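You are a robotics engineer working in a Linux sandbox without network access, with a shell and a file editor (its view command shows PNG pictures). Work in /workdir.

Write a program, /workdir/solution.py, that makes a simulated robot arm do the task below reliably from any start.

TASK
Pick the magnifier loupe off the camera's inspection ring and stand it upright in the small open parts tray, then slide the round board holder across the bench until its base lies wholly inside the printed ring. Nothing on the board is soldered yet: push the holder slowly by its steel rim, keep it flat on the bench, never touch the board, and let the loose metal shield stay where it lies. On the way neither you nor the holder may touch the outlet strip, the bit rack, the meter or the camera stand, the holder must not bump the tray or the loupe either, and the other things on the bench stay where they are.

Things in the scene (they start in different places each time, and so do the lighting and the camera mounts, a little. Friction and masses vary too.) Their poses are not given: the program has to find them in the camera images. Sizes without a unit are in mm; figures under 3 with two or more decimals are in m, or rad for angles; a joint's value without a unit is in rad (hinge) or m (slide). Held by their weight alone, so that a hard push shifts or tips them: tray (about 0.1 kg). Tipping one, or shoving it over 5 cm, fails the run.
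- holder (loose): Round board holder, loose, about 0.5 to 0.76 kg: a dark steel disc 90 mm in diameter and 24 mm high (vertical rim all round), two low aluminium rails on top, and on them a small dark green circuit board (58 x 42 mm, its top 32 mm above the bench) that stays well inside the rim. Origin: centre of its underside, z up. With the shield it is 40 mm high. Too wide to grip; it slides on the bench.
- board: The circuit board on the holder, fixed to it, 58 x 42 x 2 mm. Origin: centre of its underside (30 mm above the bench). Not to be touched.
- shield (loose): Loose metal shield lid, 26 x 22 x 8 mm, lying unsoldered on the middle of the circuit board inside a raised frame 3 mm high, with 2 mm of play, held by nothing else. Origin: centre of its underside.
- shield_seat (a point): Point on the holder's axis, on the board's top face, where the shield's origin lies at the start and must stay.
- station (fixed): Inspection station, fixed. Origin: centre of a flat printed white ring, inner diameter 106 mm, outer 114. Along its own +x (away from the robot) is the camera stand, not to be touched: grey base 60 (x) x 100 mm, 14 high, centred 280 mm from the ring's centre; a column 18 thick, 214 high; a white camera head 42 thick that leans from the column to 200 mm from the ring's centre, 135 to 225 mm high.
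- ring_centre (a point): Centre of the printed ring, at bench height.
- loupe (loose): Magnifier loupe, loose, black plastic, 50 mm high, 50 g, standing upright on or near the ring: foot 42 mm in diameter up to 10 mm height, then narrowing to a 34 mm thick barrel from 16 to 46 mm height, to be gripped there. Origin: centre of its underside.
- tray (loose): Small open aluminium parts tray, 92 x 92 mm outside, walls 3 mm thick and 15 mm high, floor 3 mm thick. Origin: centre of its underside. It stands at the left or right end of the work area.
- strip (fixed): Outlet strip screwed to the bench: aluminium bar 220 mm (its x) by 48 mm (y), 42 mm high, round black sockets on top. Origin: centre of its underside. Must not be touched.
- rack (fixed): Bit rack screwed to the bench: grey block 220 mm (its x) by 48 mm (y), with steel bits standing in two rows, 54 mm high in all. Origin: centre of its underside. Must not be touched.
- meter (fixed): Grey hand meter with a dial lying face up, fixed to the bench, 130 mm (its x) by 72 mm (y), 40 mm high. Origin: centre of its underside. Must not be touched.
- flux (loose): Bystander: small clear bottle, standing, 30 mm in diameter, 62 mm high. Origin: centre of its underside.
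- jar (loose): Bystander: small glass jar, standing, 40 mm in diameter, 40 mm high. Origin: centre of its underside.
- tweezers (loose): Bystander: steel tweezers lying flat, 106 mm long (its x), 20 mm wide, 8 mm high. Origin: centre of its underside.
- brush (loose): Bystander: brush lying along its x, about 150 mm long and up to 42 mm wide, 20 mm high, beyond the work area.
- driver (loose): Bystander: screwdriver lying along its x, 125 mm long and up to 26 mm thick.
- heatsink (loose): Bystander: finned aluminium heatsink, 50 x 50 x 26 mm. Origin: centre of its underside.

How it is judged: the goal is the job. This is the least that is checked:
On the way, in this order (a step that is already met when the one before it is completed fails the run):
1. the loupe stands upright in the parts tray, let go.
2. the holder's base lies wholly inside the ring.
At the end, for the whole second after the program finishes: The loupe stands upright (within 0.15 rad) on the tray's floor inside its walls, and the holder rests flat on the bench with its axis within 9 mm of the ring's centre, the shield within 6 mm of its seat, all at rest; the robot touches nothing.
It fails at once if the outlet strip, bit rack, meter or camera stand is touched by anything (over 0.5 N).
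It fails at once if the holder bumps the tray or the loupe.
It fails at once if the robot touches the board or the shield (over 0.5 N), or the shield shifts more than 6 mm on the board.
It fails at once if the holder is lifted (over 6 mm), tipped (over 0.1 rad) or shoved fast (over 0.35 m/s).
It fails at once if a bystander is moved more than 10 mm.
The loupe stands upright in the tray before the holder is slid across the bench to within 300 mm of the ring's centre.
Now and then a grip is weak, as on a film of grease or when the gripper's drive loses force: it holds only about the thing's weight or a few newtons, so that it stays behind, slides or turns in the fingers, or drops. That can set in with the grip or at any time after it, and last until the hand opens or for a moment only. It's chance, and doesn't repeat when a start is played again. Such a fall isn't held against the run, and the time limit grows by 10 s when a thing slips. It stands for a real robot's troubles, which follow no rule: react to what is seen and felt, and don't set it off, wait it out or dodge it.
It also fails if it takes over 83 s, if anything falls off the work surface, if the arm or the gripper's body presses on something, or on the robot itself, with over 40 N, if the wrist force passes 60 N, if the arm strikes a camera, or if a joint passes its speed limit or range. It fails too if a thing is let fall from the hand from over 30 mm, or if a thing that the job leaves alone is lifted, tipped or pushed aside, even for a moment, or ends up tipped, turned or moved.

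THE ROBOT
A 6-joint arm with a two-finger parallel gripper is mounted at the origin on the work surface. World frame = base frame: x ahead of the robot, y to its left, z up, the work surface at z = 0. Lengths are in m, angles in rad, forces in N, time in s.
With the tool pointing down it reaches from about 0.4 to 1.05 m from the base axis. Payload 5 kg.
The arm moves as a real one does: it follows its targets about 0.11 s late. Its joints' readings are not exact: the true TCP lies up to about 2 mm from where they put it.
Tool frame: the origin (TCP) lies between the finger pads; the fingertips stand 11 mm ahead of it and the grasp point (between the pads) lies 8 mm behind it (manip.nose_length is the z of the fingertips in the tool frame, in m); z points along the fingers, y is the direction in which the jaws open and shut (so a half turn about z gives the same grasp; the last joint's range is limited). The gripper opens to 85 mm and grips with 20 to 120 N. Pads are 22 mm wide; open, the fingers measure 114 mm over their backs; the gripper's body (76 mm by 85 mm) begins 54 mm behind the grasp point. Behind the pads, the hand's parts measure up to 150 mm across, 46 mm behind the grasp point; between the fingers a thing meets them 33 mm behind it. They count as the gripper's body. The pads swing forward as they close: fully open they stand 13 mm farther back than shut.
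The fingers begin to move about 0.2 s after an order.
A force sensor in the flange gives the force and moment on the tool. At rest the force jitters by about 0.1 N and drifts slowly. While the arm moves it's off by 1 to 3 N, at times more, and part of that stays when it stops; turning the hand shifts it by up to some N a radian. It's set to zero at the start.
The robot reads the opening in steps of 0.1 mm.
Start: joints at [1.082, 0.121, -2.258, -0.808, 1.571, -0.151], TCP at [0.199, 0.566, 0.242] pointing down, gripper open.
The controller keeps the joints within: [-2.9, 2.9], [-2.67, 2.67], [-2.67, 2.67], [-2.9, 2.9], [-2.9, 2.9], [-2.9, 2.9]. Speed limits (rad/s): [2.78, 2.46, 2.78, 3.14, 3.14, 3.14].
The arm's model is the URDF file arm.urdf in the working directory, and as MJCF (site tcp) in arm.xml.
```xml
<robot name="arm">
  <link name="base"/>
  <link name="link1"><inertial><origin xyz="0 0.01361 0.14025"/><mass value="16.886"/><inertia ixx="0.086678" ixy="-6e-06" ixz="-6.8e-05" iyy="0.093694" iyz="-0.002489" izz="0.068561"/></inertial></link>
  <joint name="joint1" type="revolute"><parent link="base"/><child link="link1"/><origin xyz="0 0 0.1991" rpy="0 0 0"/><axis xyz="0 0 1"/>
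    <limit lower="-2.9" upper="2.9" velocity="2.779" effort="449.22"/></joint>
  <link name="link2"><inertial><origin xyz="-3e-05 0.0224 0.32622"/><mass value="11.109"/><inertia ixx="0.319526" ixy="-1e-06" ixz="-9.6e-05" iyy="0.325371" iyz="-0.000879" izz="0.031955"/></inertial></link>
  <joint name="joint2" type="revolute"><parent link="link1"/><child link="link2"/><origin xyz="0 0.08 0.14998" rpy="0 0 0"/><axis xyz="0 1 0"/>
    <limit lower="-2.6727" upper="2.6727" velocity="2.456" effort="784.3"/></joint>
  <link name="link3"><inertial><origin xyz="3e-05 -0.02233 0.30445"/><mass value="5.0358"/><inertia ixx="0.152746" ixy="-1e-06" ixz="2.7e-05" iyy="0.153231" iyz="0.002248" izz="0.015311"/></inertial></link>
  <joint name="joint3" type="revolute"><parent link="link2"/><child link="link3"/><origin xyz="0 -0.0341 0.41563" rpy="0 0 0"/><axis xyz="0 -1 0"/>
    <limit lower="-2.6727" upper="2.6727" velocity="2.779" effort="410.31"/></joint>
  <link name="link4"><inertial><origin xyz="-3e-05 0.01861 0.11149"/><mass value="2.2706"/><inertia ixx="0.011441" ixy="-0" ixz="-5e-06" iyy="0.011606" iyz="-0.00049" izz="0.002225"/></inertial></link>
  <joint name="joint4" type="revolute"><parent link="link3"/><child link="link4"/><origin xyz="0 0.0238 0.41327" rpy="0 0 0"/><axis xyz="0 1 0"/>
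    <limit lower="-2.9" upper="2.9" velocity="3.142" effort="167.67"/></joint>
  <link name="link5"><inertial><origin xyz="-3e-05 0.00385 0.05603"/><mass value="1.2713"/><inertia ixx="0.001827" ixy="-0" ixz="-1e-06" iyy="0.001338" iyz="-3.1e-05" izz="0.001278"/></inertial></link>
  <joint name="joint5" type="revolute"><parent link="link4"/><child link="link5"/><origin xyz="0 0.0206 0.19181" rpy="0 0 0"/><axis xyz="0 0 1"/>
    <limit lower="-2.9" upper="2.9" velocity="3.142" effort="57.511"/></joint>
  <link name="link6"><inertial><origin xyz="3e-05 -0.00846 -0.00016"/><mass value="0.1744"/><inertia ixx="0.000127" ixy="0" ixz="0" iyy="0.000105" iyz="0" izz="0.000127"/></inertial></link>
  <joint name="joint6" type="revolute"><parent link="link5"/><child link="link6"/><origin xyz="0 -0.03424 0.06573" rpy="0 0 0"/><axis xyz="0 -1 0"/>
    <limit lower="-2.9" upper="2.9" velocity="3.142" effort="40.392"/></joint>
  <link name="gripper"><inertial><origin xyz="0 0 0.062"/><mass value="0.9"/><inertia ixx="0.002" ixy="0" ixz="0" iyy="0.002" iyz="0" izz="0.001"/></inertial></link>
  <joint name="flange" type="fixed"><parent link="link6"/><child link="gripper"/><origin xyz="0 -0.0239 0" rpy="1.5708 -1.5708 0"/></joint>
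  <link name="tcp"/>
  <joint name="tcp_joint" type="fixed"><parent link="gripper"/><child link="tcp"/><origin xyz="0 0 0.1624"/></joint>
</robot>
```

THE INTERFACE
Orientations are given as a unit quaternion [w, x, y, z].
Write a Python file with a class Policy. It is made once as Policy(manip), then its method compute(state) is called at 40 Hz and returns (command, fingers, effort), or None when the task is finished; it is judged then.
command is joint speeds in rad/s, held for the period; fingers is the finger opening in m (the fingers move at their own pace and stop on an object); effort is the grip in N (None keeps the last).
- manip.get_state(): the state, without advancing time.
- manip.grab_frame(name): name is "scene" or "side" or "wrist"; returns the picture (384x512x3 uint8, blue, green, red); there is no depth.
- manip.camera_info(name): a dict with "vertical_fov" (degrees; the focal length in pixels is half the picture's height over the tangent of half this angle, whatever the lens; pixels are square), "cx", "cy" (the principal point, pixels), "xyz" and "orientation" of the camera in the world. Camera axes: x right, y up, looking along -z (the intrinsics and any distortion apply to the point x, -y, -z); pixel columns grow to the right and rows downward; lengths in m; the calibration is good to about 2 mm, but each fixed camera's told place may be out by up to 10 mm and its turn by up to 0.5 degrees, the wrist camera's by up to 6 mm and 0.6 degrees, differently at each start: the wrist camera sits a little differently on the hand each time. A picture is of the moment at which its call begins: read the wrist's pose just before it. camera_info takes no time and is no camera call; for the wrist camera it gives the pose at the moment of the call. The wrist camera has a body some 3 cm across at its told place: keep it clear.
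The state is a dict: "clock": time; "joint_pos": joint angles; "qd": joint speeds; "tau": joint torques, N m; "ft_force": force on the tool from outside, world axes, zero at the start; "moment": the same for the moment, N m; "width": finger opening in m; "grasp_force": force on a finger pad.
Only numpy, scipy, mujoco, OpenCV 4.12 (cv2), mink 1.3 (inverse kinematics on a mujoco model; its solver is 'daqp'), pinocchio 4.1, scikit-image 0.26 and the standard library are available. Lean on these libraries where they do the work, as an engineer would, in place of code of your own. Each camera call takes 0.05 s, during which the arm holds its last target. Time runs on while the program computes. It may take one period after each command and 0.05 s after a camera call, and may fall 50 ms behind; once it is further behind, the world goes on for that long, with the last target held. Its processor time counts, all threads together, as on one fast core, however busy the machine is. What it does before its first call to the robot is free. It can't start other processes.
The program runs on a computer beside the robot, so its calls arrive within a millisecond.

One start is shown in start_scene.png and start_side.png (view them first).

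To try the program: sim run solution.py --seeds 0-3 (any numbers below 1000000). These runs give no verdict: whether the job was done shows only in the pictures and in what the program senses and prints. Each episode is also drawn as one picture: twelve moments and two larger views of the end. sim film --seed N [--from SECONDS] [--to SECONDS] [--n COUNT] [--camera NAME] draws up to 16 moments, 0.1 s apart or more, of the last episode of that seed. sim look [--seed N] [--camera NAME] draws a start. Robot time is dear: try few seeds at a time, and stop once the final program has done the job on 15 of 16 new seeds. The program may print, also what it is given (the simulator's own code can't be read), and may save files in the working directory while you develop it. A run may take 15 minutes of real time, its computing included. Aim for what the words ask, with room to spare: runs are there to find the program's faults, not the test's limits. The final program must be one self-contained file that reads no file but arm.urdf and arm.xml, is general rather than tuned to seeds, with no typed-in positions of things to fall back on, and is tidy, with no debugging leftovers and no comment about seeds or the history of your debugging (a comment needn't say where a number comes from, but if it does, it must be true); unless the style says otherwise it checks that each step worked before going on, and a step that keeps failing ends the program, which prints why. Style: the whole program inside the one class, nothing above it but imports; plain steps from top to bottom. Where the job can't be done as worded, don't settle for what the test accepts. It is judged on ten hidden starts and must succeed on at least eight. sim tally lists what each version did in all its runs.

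```bash
cd /workdir; ls -la; cat arm.xml; sim --help; nproc
```

View /workdir/start_scene.png

View /workdir/start_side.png

```text
total 576
drwxr-xr-x  3 agent agent   4096 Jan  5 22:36 .
drwxr-xr-x 23 root  root    4096 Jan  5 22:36 ..
-rw-r--r--  1 agent agent   3063 Jan  1  1970 arm.urdf
-rw-r--r--  1 agent agent   2095 Jan  1  1970 arm.xml
drwxr-xr-x  2 agent agent   4096 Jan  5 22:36 pics
-rw-r--r--  1 agent agent 265778 Jan  1  1970 start_scene.png
-rw-r--r--  1 agent agent 299067 Jan  1  1970 start_side.png
<mujoco model="arm">
  <compiler angle="radian" eulerseq="XYZ"/>
  <worldbody>
    <body name="link1" pos="0 0 0.1991" euler="0 0 0">
      <joint name="joint1" axis="0 0 1" range="-2.9 2.9" armature="20.9"/>
      <inertial pos="0 0.01361 0.14025" mass="16.886" fullinertia="0.086678 0.093694 0.068561 -6e-06 -6.8e-05 -0.002489"/>
      <body name="link2" pos="0 0.08 0.14998" euler="0 0 0">
        <joint name="joint2" axis="0 1 0" range="-2.6727 2.6727" armature="64"/>
        <inertial pos="-3e-05 0.0224 0.32622" mass="11.109" fullinertia="0.319526 0.325371 0.031955 -1e-06 -9.6e-05 -0.000879"/>
        <body name="link3" pos="0 -0.0341 0.41563" euler="0 0 0">
          <joint name="joint3" axis="0 -1 0" range="-2.6727 2.6727" armature="19.4"/>
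          <inertial pos="3e-05 -0.02233 0.30445" mass="5.0358" fullinertia="0.152746 0.153231 0.015311 -1e-06 2.7e-05 0.002248"/>
          <body name="link4" pos="0 0.0238 0.41327" euler="0 0 0">
            <joint name="joint4" axis="0 1 0" range="-2.9 2.9" armature="2.44"/>
            <inertial pos="-3e-05 0.01861 0.11149" mass="2.2706" fullinertia="0.011441 0.011606 0.002225 -0 -5e-06 -0.00049"/>
            <body name="link5" pos="0 0.0206 0.19181" euler="0 0 0">
              <joint name="joint5" axis="0 0 1" range="-2.9 2.9" armature="0.493"/>
              <inertial pos="-3e-05 0.00385 0.05603" mass="1.2713" fullinertia="0.001827 0.001338 0.001278 -0 -1e-06 -3.1e-05"/>
              <body name="link6" pos="0 -0.03424 0.06573" euler="0 0 0">
                <joint name="joint6" axis="0 -1 0" range="-2.9 2.9" armature="0.334"/>
                <inertial pos="3e-05 -0.00846 -0.00016" mass="0.1744" fullinertia="0.000127 0.000105 0.000127 0 0 0"/>
                <body name="gripper" pos="0 -0.0239 0" euler="1.5708 -1.5708 0">
                  <inertial pos="0 0 0.062" mass="0.9" diaginertia="0.002 0.002 0.001"/>
                  <site name="tcp" pos="0 0 0.1624"/>
                </body>
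              </body>
            </body>
          </body>
        </body>
      </body>
    </body>
  </worldbody>
</mujoco>usage: sim [-h] {run,look,film,tally} ...

positional arguments:
  {run,look,film,tally}

options:
  -h, --help            show this help message and exit
4
```

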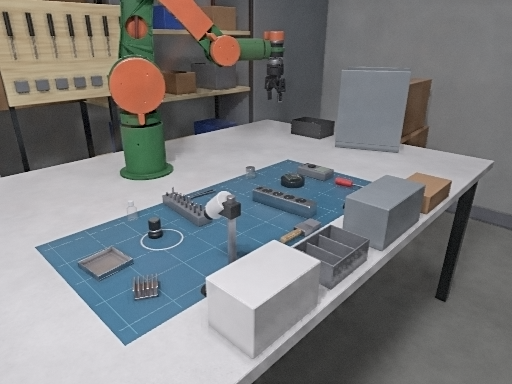

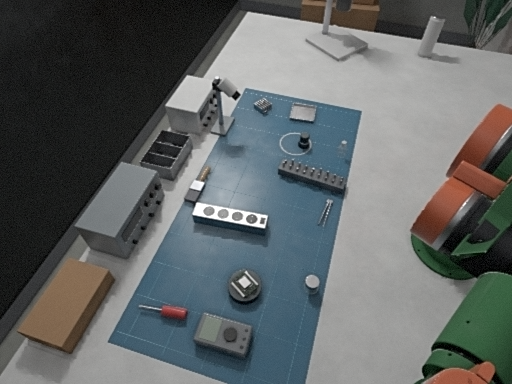

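```bash
cd /workdir; for c in run look film tally; do sim $c --help; done; for s in 0 1 2 3 4 5; do sim look --seed $s --camera side; done; ls pics; python -c "import matplotlib; print('mpl')"
```

```text
usage: sim run [-h] [--seeds SEEDS] [--film] program

positional arguments:
  program

options:
  -h, --help     show this help message and exit
  --seeds SEEDS
  --film
usage: sim look [-h] [--seed SEED] [--camera CAMERA]

options:
  -h, --help       show this help message and exit
  --seed SEED
  --camera CAMERA
usage: sim film [-h] [--seed SEED] [--from START] [--to STOP] [--n N]
                [--camera CAMERA]

options:
  -h, --help       show this help message and exit
  --seed SEED
  --from START
  --to STOP
  --n N
  --camera CAMERA
usage: sim tally [-h] [program]

positional arguments:
  program

options:
  -h, --help  show this help message and exit
picture: /workdir/pics/look_1.png
picture: /workdir/pics/look_2.png
picture: /workdir/pics/look_3.png
picture: /workdir/pics/look_4.png
picture: /workdir/pics/look_5.png
picture: /workdir/pics/look_6.png
look_1.png
look_2.png
look_3.png
look_4.png
look_5.png
look_6.png
Traceback (most recent call last):
  File "<string>", line 1, in <module>
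    import matplotlib; print('mpl')
    ^^^^^^^^^^^^^^^^^
ModuleNotFoundError: No module named 'matplotlib'
```

```bash
cd /workdir; for s in 6 7 8 9 10 11; do sim look --seed $s --camera side; done; python -c "
import cv2,numpy as np
im=[cv2.imread(f'pics/look_{i}.png') for i in range(1,13)]
print(im[0].shape)
cv2.imwrite('m.png',np.vstack([np.hstack(im[i:i+3]) for i in (0,3,6,9)]))"; sim look --seed 0 --camera wrist
```

View /workdir/m.png

View /workdir/pics/look_13.png

```text
picture: /workdir/pics/look_7.png
picture: /workdir/pics/look_8.png
picture: /workdir/pics/look_9.png
picture: /workdir/pics/look_10.png
picture: /workdir/pics/look_11.png
picture: /workdir/pics/look_12.png
(384, 512, 3)
picture: /workdir/pics/look_13.png
```

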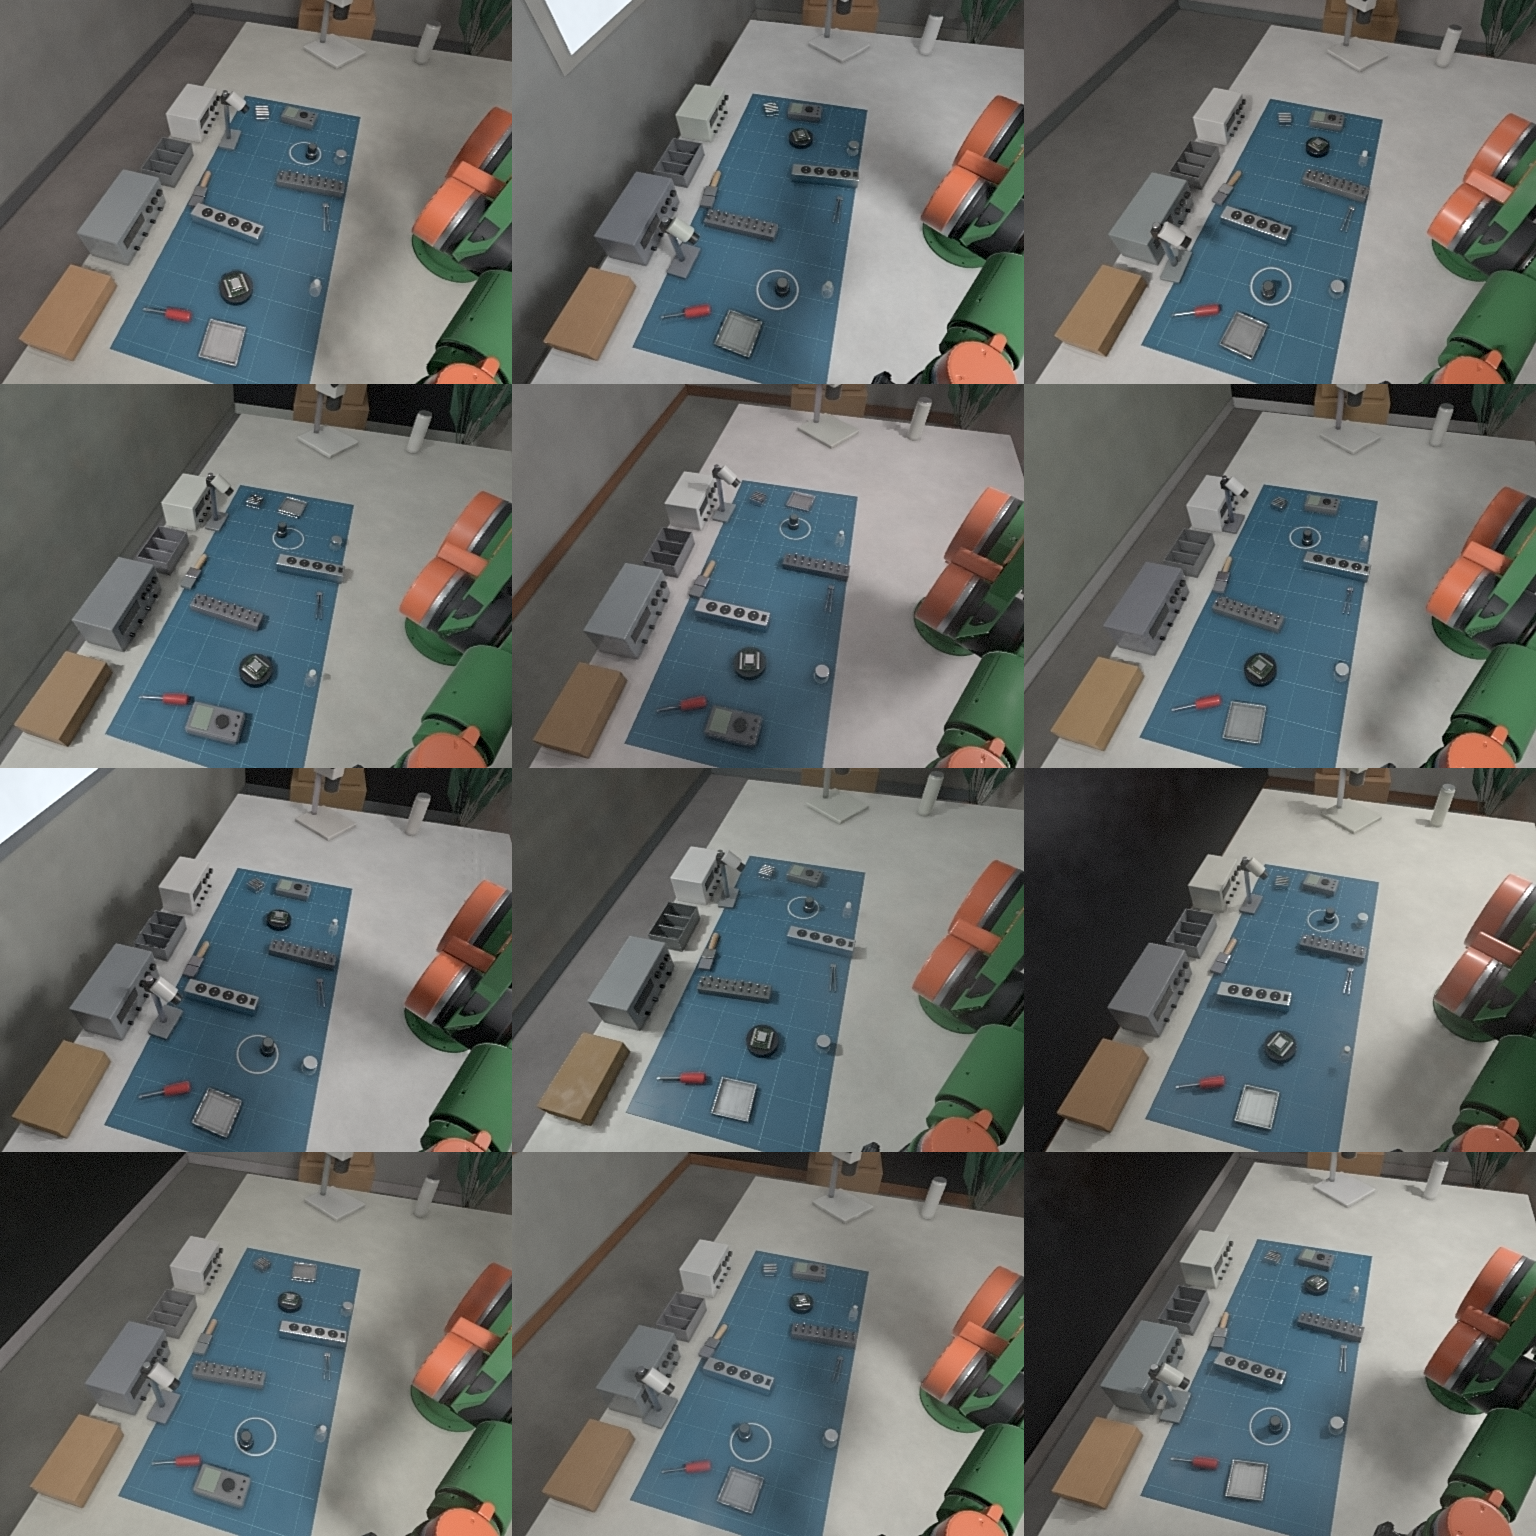

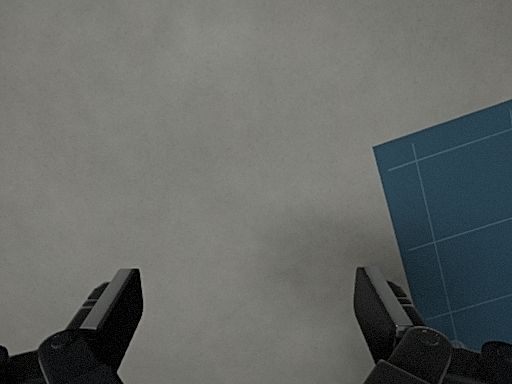

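```bash
cd /workdir; mkdir -p dev; cat > dev/probe.py <<'E'
import numpy as np, mujoco, cv2
from scipy.spatial.transform import Rotation as R
class Policy:
    def __init__(s,m):
        np.set_printoptions(precision=4,suppress=True)
        s.m=m
        M=mujoco.MjModel.from_xml_path('arm.xml');d=mujoco.MjData(M)
        st=m.get_state();print(st, m.nose_length, [a for a in dir(m) if a[0]!='_'])
        d.qpos[:]=st['joint_pos'];mujoco.mj_kinematics(M,d)
        p=d.site_xpos[0];Rt=d.site_xmat[0].reshape(3,3);print(p,Rt)
        for n in('scene','side','wrist'):
            c=m.camera_info(n);print(n,c)
        Rc=R.from_quat(np.roll(c['orientation'],-1)).as_matrix()
        print(Rt.T@(c['xyz']-p));print(Rt.T@Rc)
    def compute(s,st): return None
E
sim run dev/probe.py --seeds 0-1
```

```text
seed 0: ran (1.3 s)
  peaks (forces smoothed over 0.04 s; joint_speed as a share of its limit): {'wrist_N': 0.03, 'joint_speed': 0.0}
  printed:
    {'clock': 0.0, 'joint_pos': array([ 1.0819,  0.1213, -2.2586, -0.8082,  1.5708, -0.1511]), 'qd': array([ 0.001 , -0.0006, -0.0021, -0.0011, -0.0016, -0.0001]), 'tau': array([  0.0366, -40.703 ,  31.7138,  -9.9933,  -0.0098,   0.0172]), 'ft_force': array([0., 0., 0.]), 'moment': array([-0.    , -0.0005,  0.0003]), 'grasp_force': 0.0, 'width': 0.08536200000000001} 0.011 ['MotionError', 'camera_info', 'get_state', 'grab_frame', 'nose_length']
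    [0.1987 0.5658 0.2418] [[ 0.3314  0.9435 -0.0004]
     [ 0.9435 -0.3314 -0.0008]
     [-0.0009 -0.0001 -1.    ]]
    scene {'vertical_fov': 55.52537777264714, 'cx': 246.31552224521144, 'cy': 191.54318020551494, 'xyz': array([ 1.2728, -0.7443,  0.5165]), 'orientation': array([0.7792, 0.505 , 0.2006, 0.3125])}
    side {'vertical_fov': 54.9688220935927, 'cx': 261.2843225270402, 'cy': 190.41613104229475, 'xyz': array([0.3805, 0.6913, 0.928 ]), 'orientation': array([-0.1369, -0.0407,  0.3344,  0.9316])}
    wrist {'vertical_fov': 55.3453379827179, 'cx': 255.92052170249852, 'cy': 187.86355741094806, 'xyz': array([0.2305, 0.6404, 0.3721]), 'orientation': array([ 0.9732, -0.157 ,  0.0265, -0.166 ])}
    [ 0.0808  0.0053 -0.1304]
    [[-0.0001  0.9496  0.3135]
     [ 1.      0.0003 -0.0006]
     [-0.0007  0.3135 -0.9496]]
seed 1: ran (1.3 s)
  peaks (forces smoothed over 0.04 s; joint_speed as a share of its limit): {'wrist_N': 0.03, 'joint_speed': 0.0}
  printed:
    {'clock': 0.0, 'joint_pos': array([ 1.0819,  0.1213, -2.2587, -0.8083,  1.5708, -0.1511]), 'qd': array([-0.0004,  0.0004, -0.0018, -0.0003,  0.0022,  0.0017]), 'tau': array([  0.0459, -40.7593,  31.735 ,  -9.9869,   0.0377,   0.04  ]), 'ft_force': array([0., 0., 0.]), 'moment': array([0.0056, 0.0037, 0.0021]), 'grasp_force': 0.0, 'width': 0.08536200000000001} 0.011 ['MotionError', 'camera_info', 'get_state', 'grab_frame', 'nose_length']
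    [0.1987 0.5658 0.2418] [[ 0.3314  0.9435 -0.0004]
     [ 0.9435 -0.3314 -0.0008]
     [-0.0009 -0.0001 -1.    ]]
    scene {'vertical_fov': 55.52537777264714, 'cx': 246.31552224521144, 'cy': 191.54318020551494, 'xyz': array([ 1.2773, -0.7645,  0.4743]), 'orientation': array([0.7721, 0.5196, 0.1997, 0.3066])}
    side {'vertical_fov': 54.9688220935927, 'cx': 261.2843225270402, 'cy': 190.41613104229475, 'xyz': array([0.3802, 0.7053, 0.9429]), 'orientation': array([-0.1142, -0.0468,  0.3318,  0.9352])}
    wrist {'vertical_fov': 55.3453379827179, 'cx': 255.92052170249852, 'cy': 187.86355741094806, 'xyz': array([0.2305, 0.6404, 0.3721]), 'orientation': array([ 0.9732, -0.157 ,  0.0265, -0.166 ])}
    [ 0.0808  0.0053 -0.1304]
    [[-0.0001  0.9496  0.3135]
     [ 1.      0.0003 -0.0006]
     [-0.0007  0.3135 -0.9496]]
2 run
```

```bash
cd /workdir; mkdir -p data; cat > dev/collect.py <<'E'
import numpy as np, mujoco, cv2, mink, pickle, time
from scipy.spatial.transform import Rotation as R
class Policy:
    DT=0.025
    def __init__(s,m):
        np.set_printoptions(precision=4,suppress=True)
        s.m=m
        s.model=mujoco.MjModel.from_xml_path('arm.xml')
        s.cfg=mink.Configuration(s.model)
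        s.task=mink.FrameTask('tcp','site',1.0,0.5)
        s.lim=[mink.ConfigurationLimit(s.model)]
        s.st=m.get_state(); s.cfg.update(s.st['joint_pos'])
        T=s.cfg.get_transform_frame_to_world('tcp','site'); Rm=T.rotation().as_matrix()
        s.pose=np.r_[T.translation(),np.arctan2(Rm[1,0],Rm[0,0]),0]
        s.w=0.085; s.views=[]; s.g=s.run()
    def compute(s,st):
        s.st=st
        v=next(s.g,None)
        return None if v is None else (v,s.w,40)
    def step(s,p):
        s.pose=np.array(p,float)
        Rm=R.from_euler('ZYX',[p[3],-p[4],np.pi]).as_matrix()
        s.task.set_target(mink.SE3.from_rotation_and_translation(mink.SO3.from_matrix(Rm),s.pose[:3]))
        v=mink.solve_ik(s.cfg,[s.task],s.DT,'daqp',1e-8,limits=s.lim)
        s.cfg.integrate_inplace(v,s.DT); return v
    def move(s,p,v=0.45):
        a=s.pose.copy();p=np.array(p,float);d=np.linalg.norm(p[:3]-a[:3])
        T=max(1.57*d/v,1.57*abs(p[3]-a[3])/1.8,np.sqrt(4.93*d/1.5),0.2);n=int(T/s.DT)+1
        for i in range(1,n+1): yield s.step(a+(p-a)*(1-np.cos(np.pi*i/n))/2)
    def look(s,name='wrist'):
        for i in range(10): yield s.step(s.pose)
        c=s.m.camera_info(name);s.views.append((name,c,s.m.grab_frame(name),dict(s.st),s.pose.copy()))
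        print(round(s.st['clock'],2),s.st['joint_pos']-s.cfg.q,abs(s.st['qd']).max().round(3),s.st['ft_force'])
    def run(s):
        for n in('side','scene'):
            s.views.append((n,s.m.camera_info(n),s.m.grab_frame(n),dict(s.st),s.pose.copy()))
        for y in (0.46,0.23,0,-0.23,-0.46):
            yield from s.move([0.55,y,0.40,0,0.19]); yield from s.look()
        for p in ([0.56,-0.30,0.17,-1.5,0],[0.56,-0.27,0.17,1.5,0],[0.56,-0.28,0.11,0,0]):
            yield from s.move(p); yield from s.look()
        pickle.dump(s.views,open('data/c_%d.pkl'%(abs(s.views[0][1]['xyz'][2])*1e5),'wb'))
E
sim run dev/collect.py --seeds 0-3; ls data
python -c "
import cv2,numpy as np,pickle,glob
f=sorted(glob.glob('data/c_*'))
v=[x[2] for x in pickle.load(open(f[0],'rb'))[2:]]+[x[2] for x in pickle.load(open(f[1],'rb'))[2:]]
cv2.imwrite('m.png',np.vstack([np.hstack(v[i:i+4]) for i in (0,4,8,12)]))"
```

View /workdir/m.png

```text
seed 0: ran (13.97 s)
  peaks (forces smoothed over 0.04 s; joint_speed as a share of its limit): {'wrist_N': 1.63, 'joint_speed': 0.64}
  printed:
    1.75 [-0.0008 -0.0013 -0.0003 -0.0005  0.0007 -0.0005] 0.012 [ 5.0217 -4.5106  0.5406]
    2.92 [ 0.0009  0.0007 -0.0003 -0.0004 -0.0005  0.0009] 0.057 [ 5.3873 -4.8219  0.8091]
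    4.1 [ 0.0011 -0.0007  0.0011 -0.0002 -0.0001  0.0007] 0.027 [ 4.6354 -4.7895  1.0021]
    5.28 [ 0.0014 -0.0009 -0.0007 -0.     -0.      0.0005] 0.046 [ 4.5581 -5.1419  0.8308]
    6.45 [ 0.0001 -0.0018 -0.0007 -0.0003 -0.      0.0002] 0.074 [ 4.5167 -4.4787  0.8467]
    8.07 [ 0.0012 -0.0014 -0.0005  0.0006 -0.0003 -0.0015] 0.022 [  0.4301 -11.0705  -0.092 ]
    11.0 [-0.0005 -0.0001  0.0011 -0.     -0.0001  0.0007] 0.009 [-1.4339  0.144  -0.4654]
    12.62 [ 0.0009 -0.0003 -0.0006  0.0001 -0.     -0.0013] 0.012 [ 4.8023 -4.6368  0.0215]
seed 1: ran (13.97 s)
  peaks (forces smoothed over 0.04 s; joint_speed as a share of its limit): {'wrist_N': 1.63, 'joint_speed': 0.64}
  printed:
    1.75 [-0.0009 -0.0013 -0.0003 -0.0005  0.0006 -0.0006] 0.011 [-5.2423  0.0312 -0.4943]
    2.92 [ 0.0009  0.0007 -0.0003 -0.0004 -0.0005  0.0008] 0.056 [-5.4762  0.0697 -0.4091]
    4.1 [ 0.0011 -0.0007  0.0011 -0.0002 -0.0001  0.0006] 0.027 [-5.2732  0.4223 -0.9911]
    5.28 [ 0.0014 -0.0009 -0.0007 -0.     -0.      0.0005] 0.045 [-4.6586  0.1573 -0.5542]
    6.45 [ 0.0001 -0.0018 -0.0006 -0.0003  0.      0.0002] 0.074 [-4.7521  0.145  -0.8184]
    8.07 [ 0.0012 -0.0014 -0.0005  0.0006 -0.0003 -0.0015] 0.02 [-6.0817  5.578   0.4416]
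    11.0 [-0.0006 -0.0002  0.0011 -0.     -0.0001  0.0007] 0.008 [ 1.0407  0.5385 -0.0658]
    12.62 [ 0.0009 -0.0003 -0.0006  0.0001 -0.     -0.0013] 0.012 [-4.5392  0.4003  0.4963]
seed 2: ran (13.97 s)
  peaks (forces smoothed over 0.04 s; joint_speed as a share of its limit): {'wrist_N': 1.63, 'joint_speed': 0.64}
  printed:
    1.75 [-0.0009 -0.0013 -0.0003 -0.0005  0.0007 -0.0006] 0.015 [-1.9292 -1.1467 -0.3158]
    2.92 [ 0.0009  0.0007 -0.0003 -0.0004 -0.0005  0.0008] 0.056 [-1.7405 -0.3253 -0.4425]
    4.1 [ 0.0011 -0.0007  0.0011 -0.0002 -0.0001  0.0006] 0.029 [-1.2265 -1.1905  0.0082]
    5.28 [ 0.0014 -0.0009 -0.0007 -0.     -0.      0.0005] 0.045 [-1.5391 -0.8688  0.0324]
    6.45 [ 0.     -0.0018 -0.0007 -0.0003  0.      0.0002] 0.072 [-1.5852 -0.9037  0.2208]
    8.07 [ 0.0012 -0.0014 -0.0005  0.0006 -0.0003 -0.0015] 0.022 [-2.9635  0.8151  0.7649]
    11.0 [-0.0006 -0.0002  0.0011  0.     -0.      0.0007] 0.007 [ 0.323  -0.2761 -0.1347]
    12.62 [ 0.0009 -0.0003 -0.0006  0.0001 -0.     -0.0013] 0.015 [-1.6353 -1.2055  0.1791]
seed 3: ran (13.97 s)
  peaks (forces smoothed over 0.04 s; joint_speed as a share of its limit): {'wrist_N': 1.63, 'joint_speed': 0.64}
  printed:
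    1.75 [-0.0009 -0.0013 -0.0003 -0.0005  0.0006 -0.0006] 0.01 [-0.1308 -1.702   0.1191]
    2.92 [ 0.0009  0.0007 -0.0002 -0.0004 -0.0005  0.0008] 0.057 [ 0.1396 -1.638  -0.5002]
    4.1 [ 0.0011 -0.0007  0.0011 -0.0002 -0.0001  0.0006] 0.027 [-0.1378 -1.308   0.2407]
    5.28 [ 0.0014 -0.0009 -0.0007 -0.     -0.      0.0005] 0.044 [ 0.2105 -1.1918 -0.629 ]
    6.45 [ 0.0001 -0.0018 -0.0006 -0.0003 -0.      0.0002] 0.073 [ 0.1014 -1.5811 -0.1059]
    8.07 [ 0.0012 -0.0014 -0.0005  0.0006 -0.0003 -0.0015] 0.02 [-1.2022 -2.3395 -0.1535]
    11.0 [-0.0006 -0.0002  0.0011  0.     -0.0001  0.0007] 0.006 [-0.0429 -0.1474 -0.3269]
    12.62 [ 0.0009 -0.0003 -0.0006  0.     -0.0001 -0.0013] 0.012 [ 0.1412 -1.6536 -0.6018]
seed 0 drawn, picture: /workdir/pics/film_6_0.png
seed 1 drawn, picture: /workdir/pics/film_6_1.png
seed 2 drawn, picture: /workdir/pics/film_6_2.png
seed 3 drawn, picture: /workdir/pics/film_6_3.png
4 run
c_92795.pkl
c_93054.pkl
c_94285.pkl
c_96532.pkl
```

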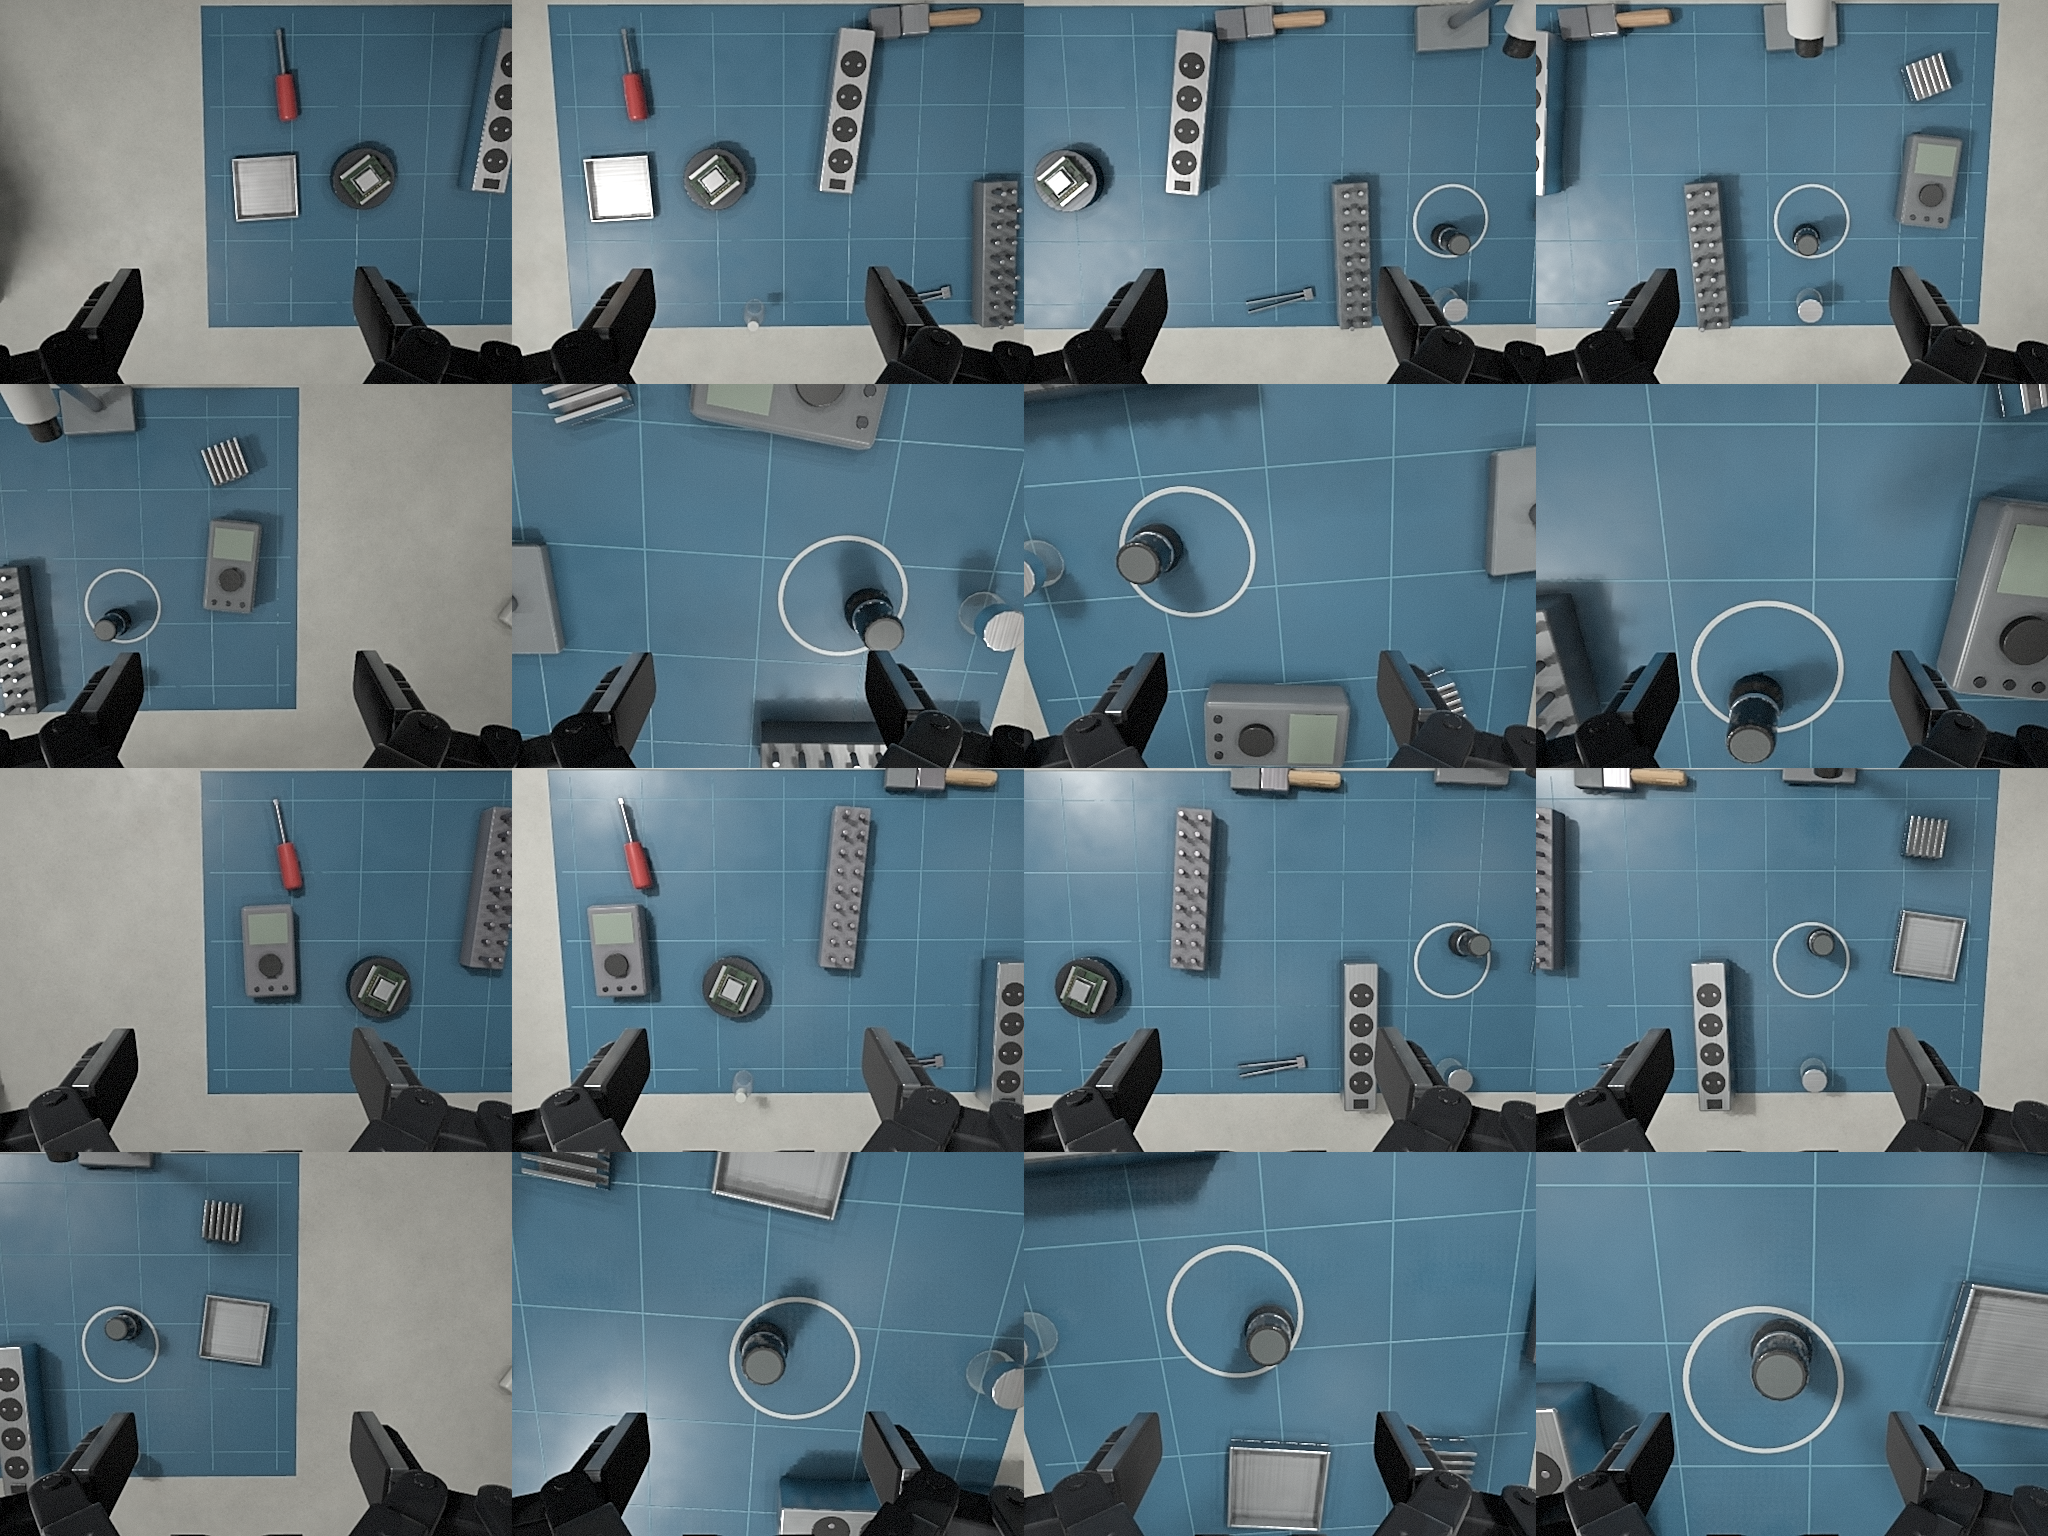

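```bash
cd /workdir; python -c "
import cv2,numpy as np,pickle,glob
f=sorted(glob.glob('data/c_*'))
rows=[]
for k in f:
    v=[x[2] for x in pickle.load(open(k,'rb'))[2:]]
    r=[]
    for im in (v[1],v[3]):
        b=cv2.GaussianBlur(im,(0,0),0.8).astype(np.float32)
        s=(b[...,0]-b[...,2])/(b[...,0]+b[...,2]+20)
        r+=[im,cv2.applyColorMap(np.clip((s+0.1)*510,0,255).astype(np.uint8),cv2.COLORMAP_JET)]
    rows.append(np.hstack(r))
cv2.imwrite('m.png',np.vstack(rows))"
```

View /workdir/m.png

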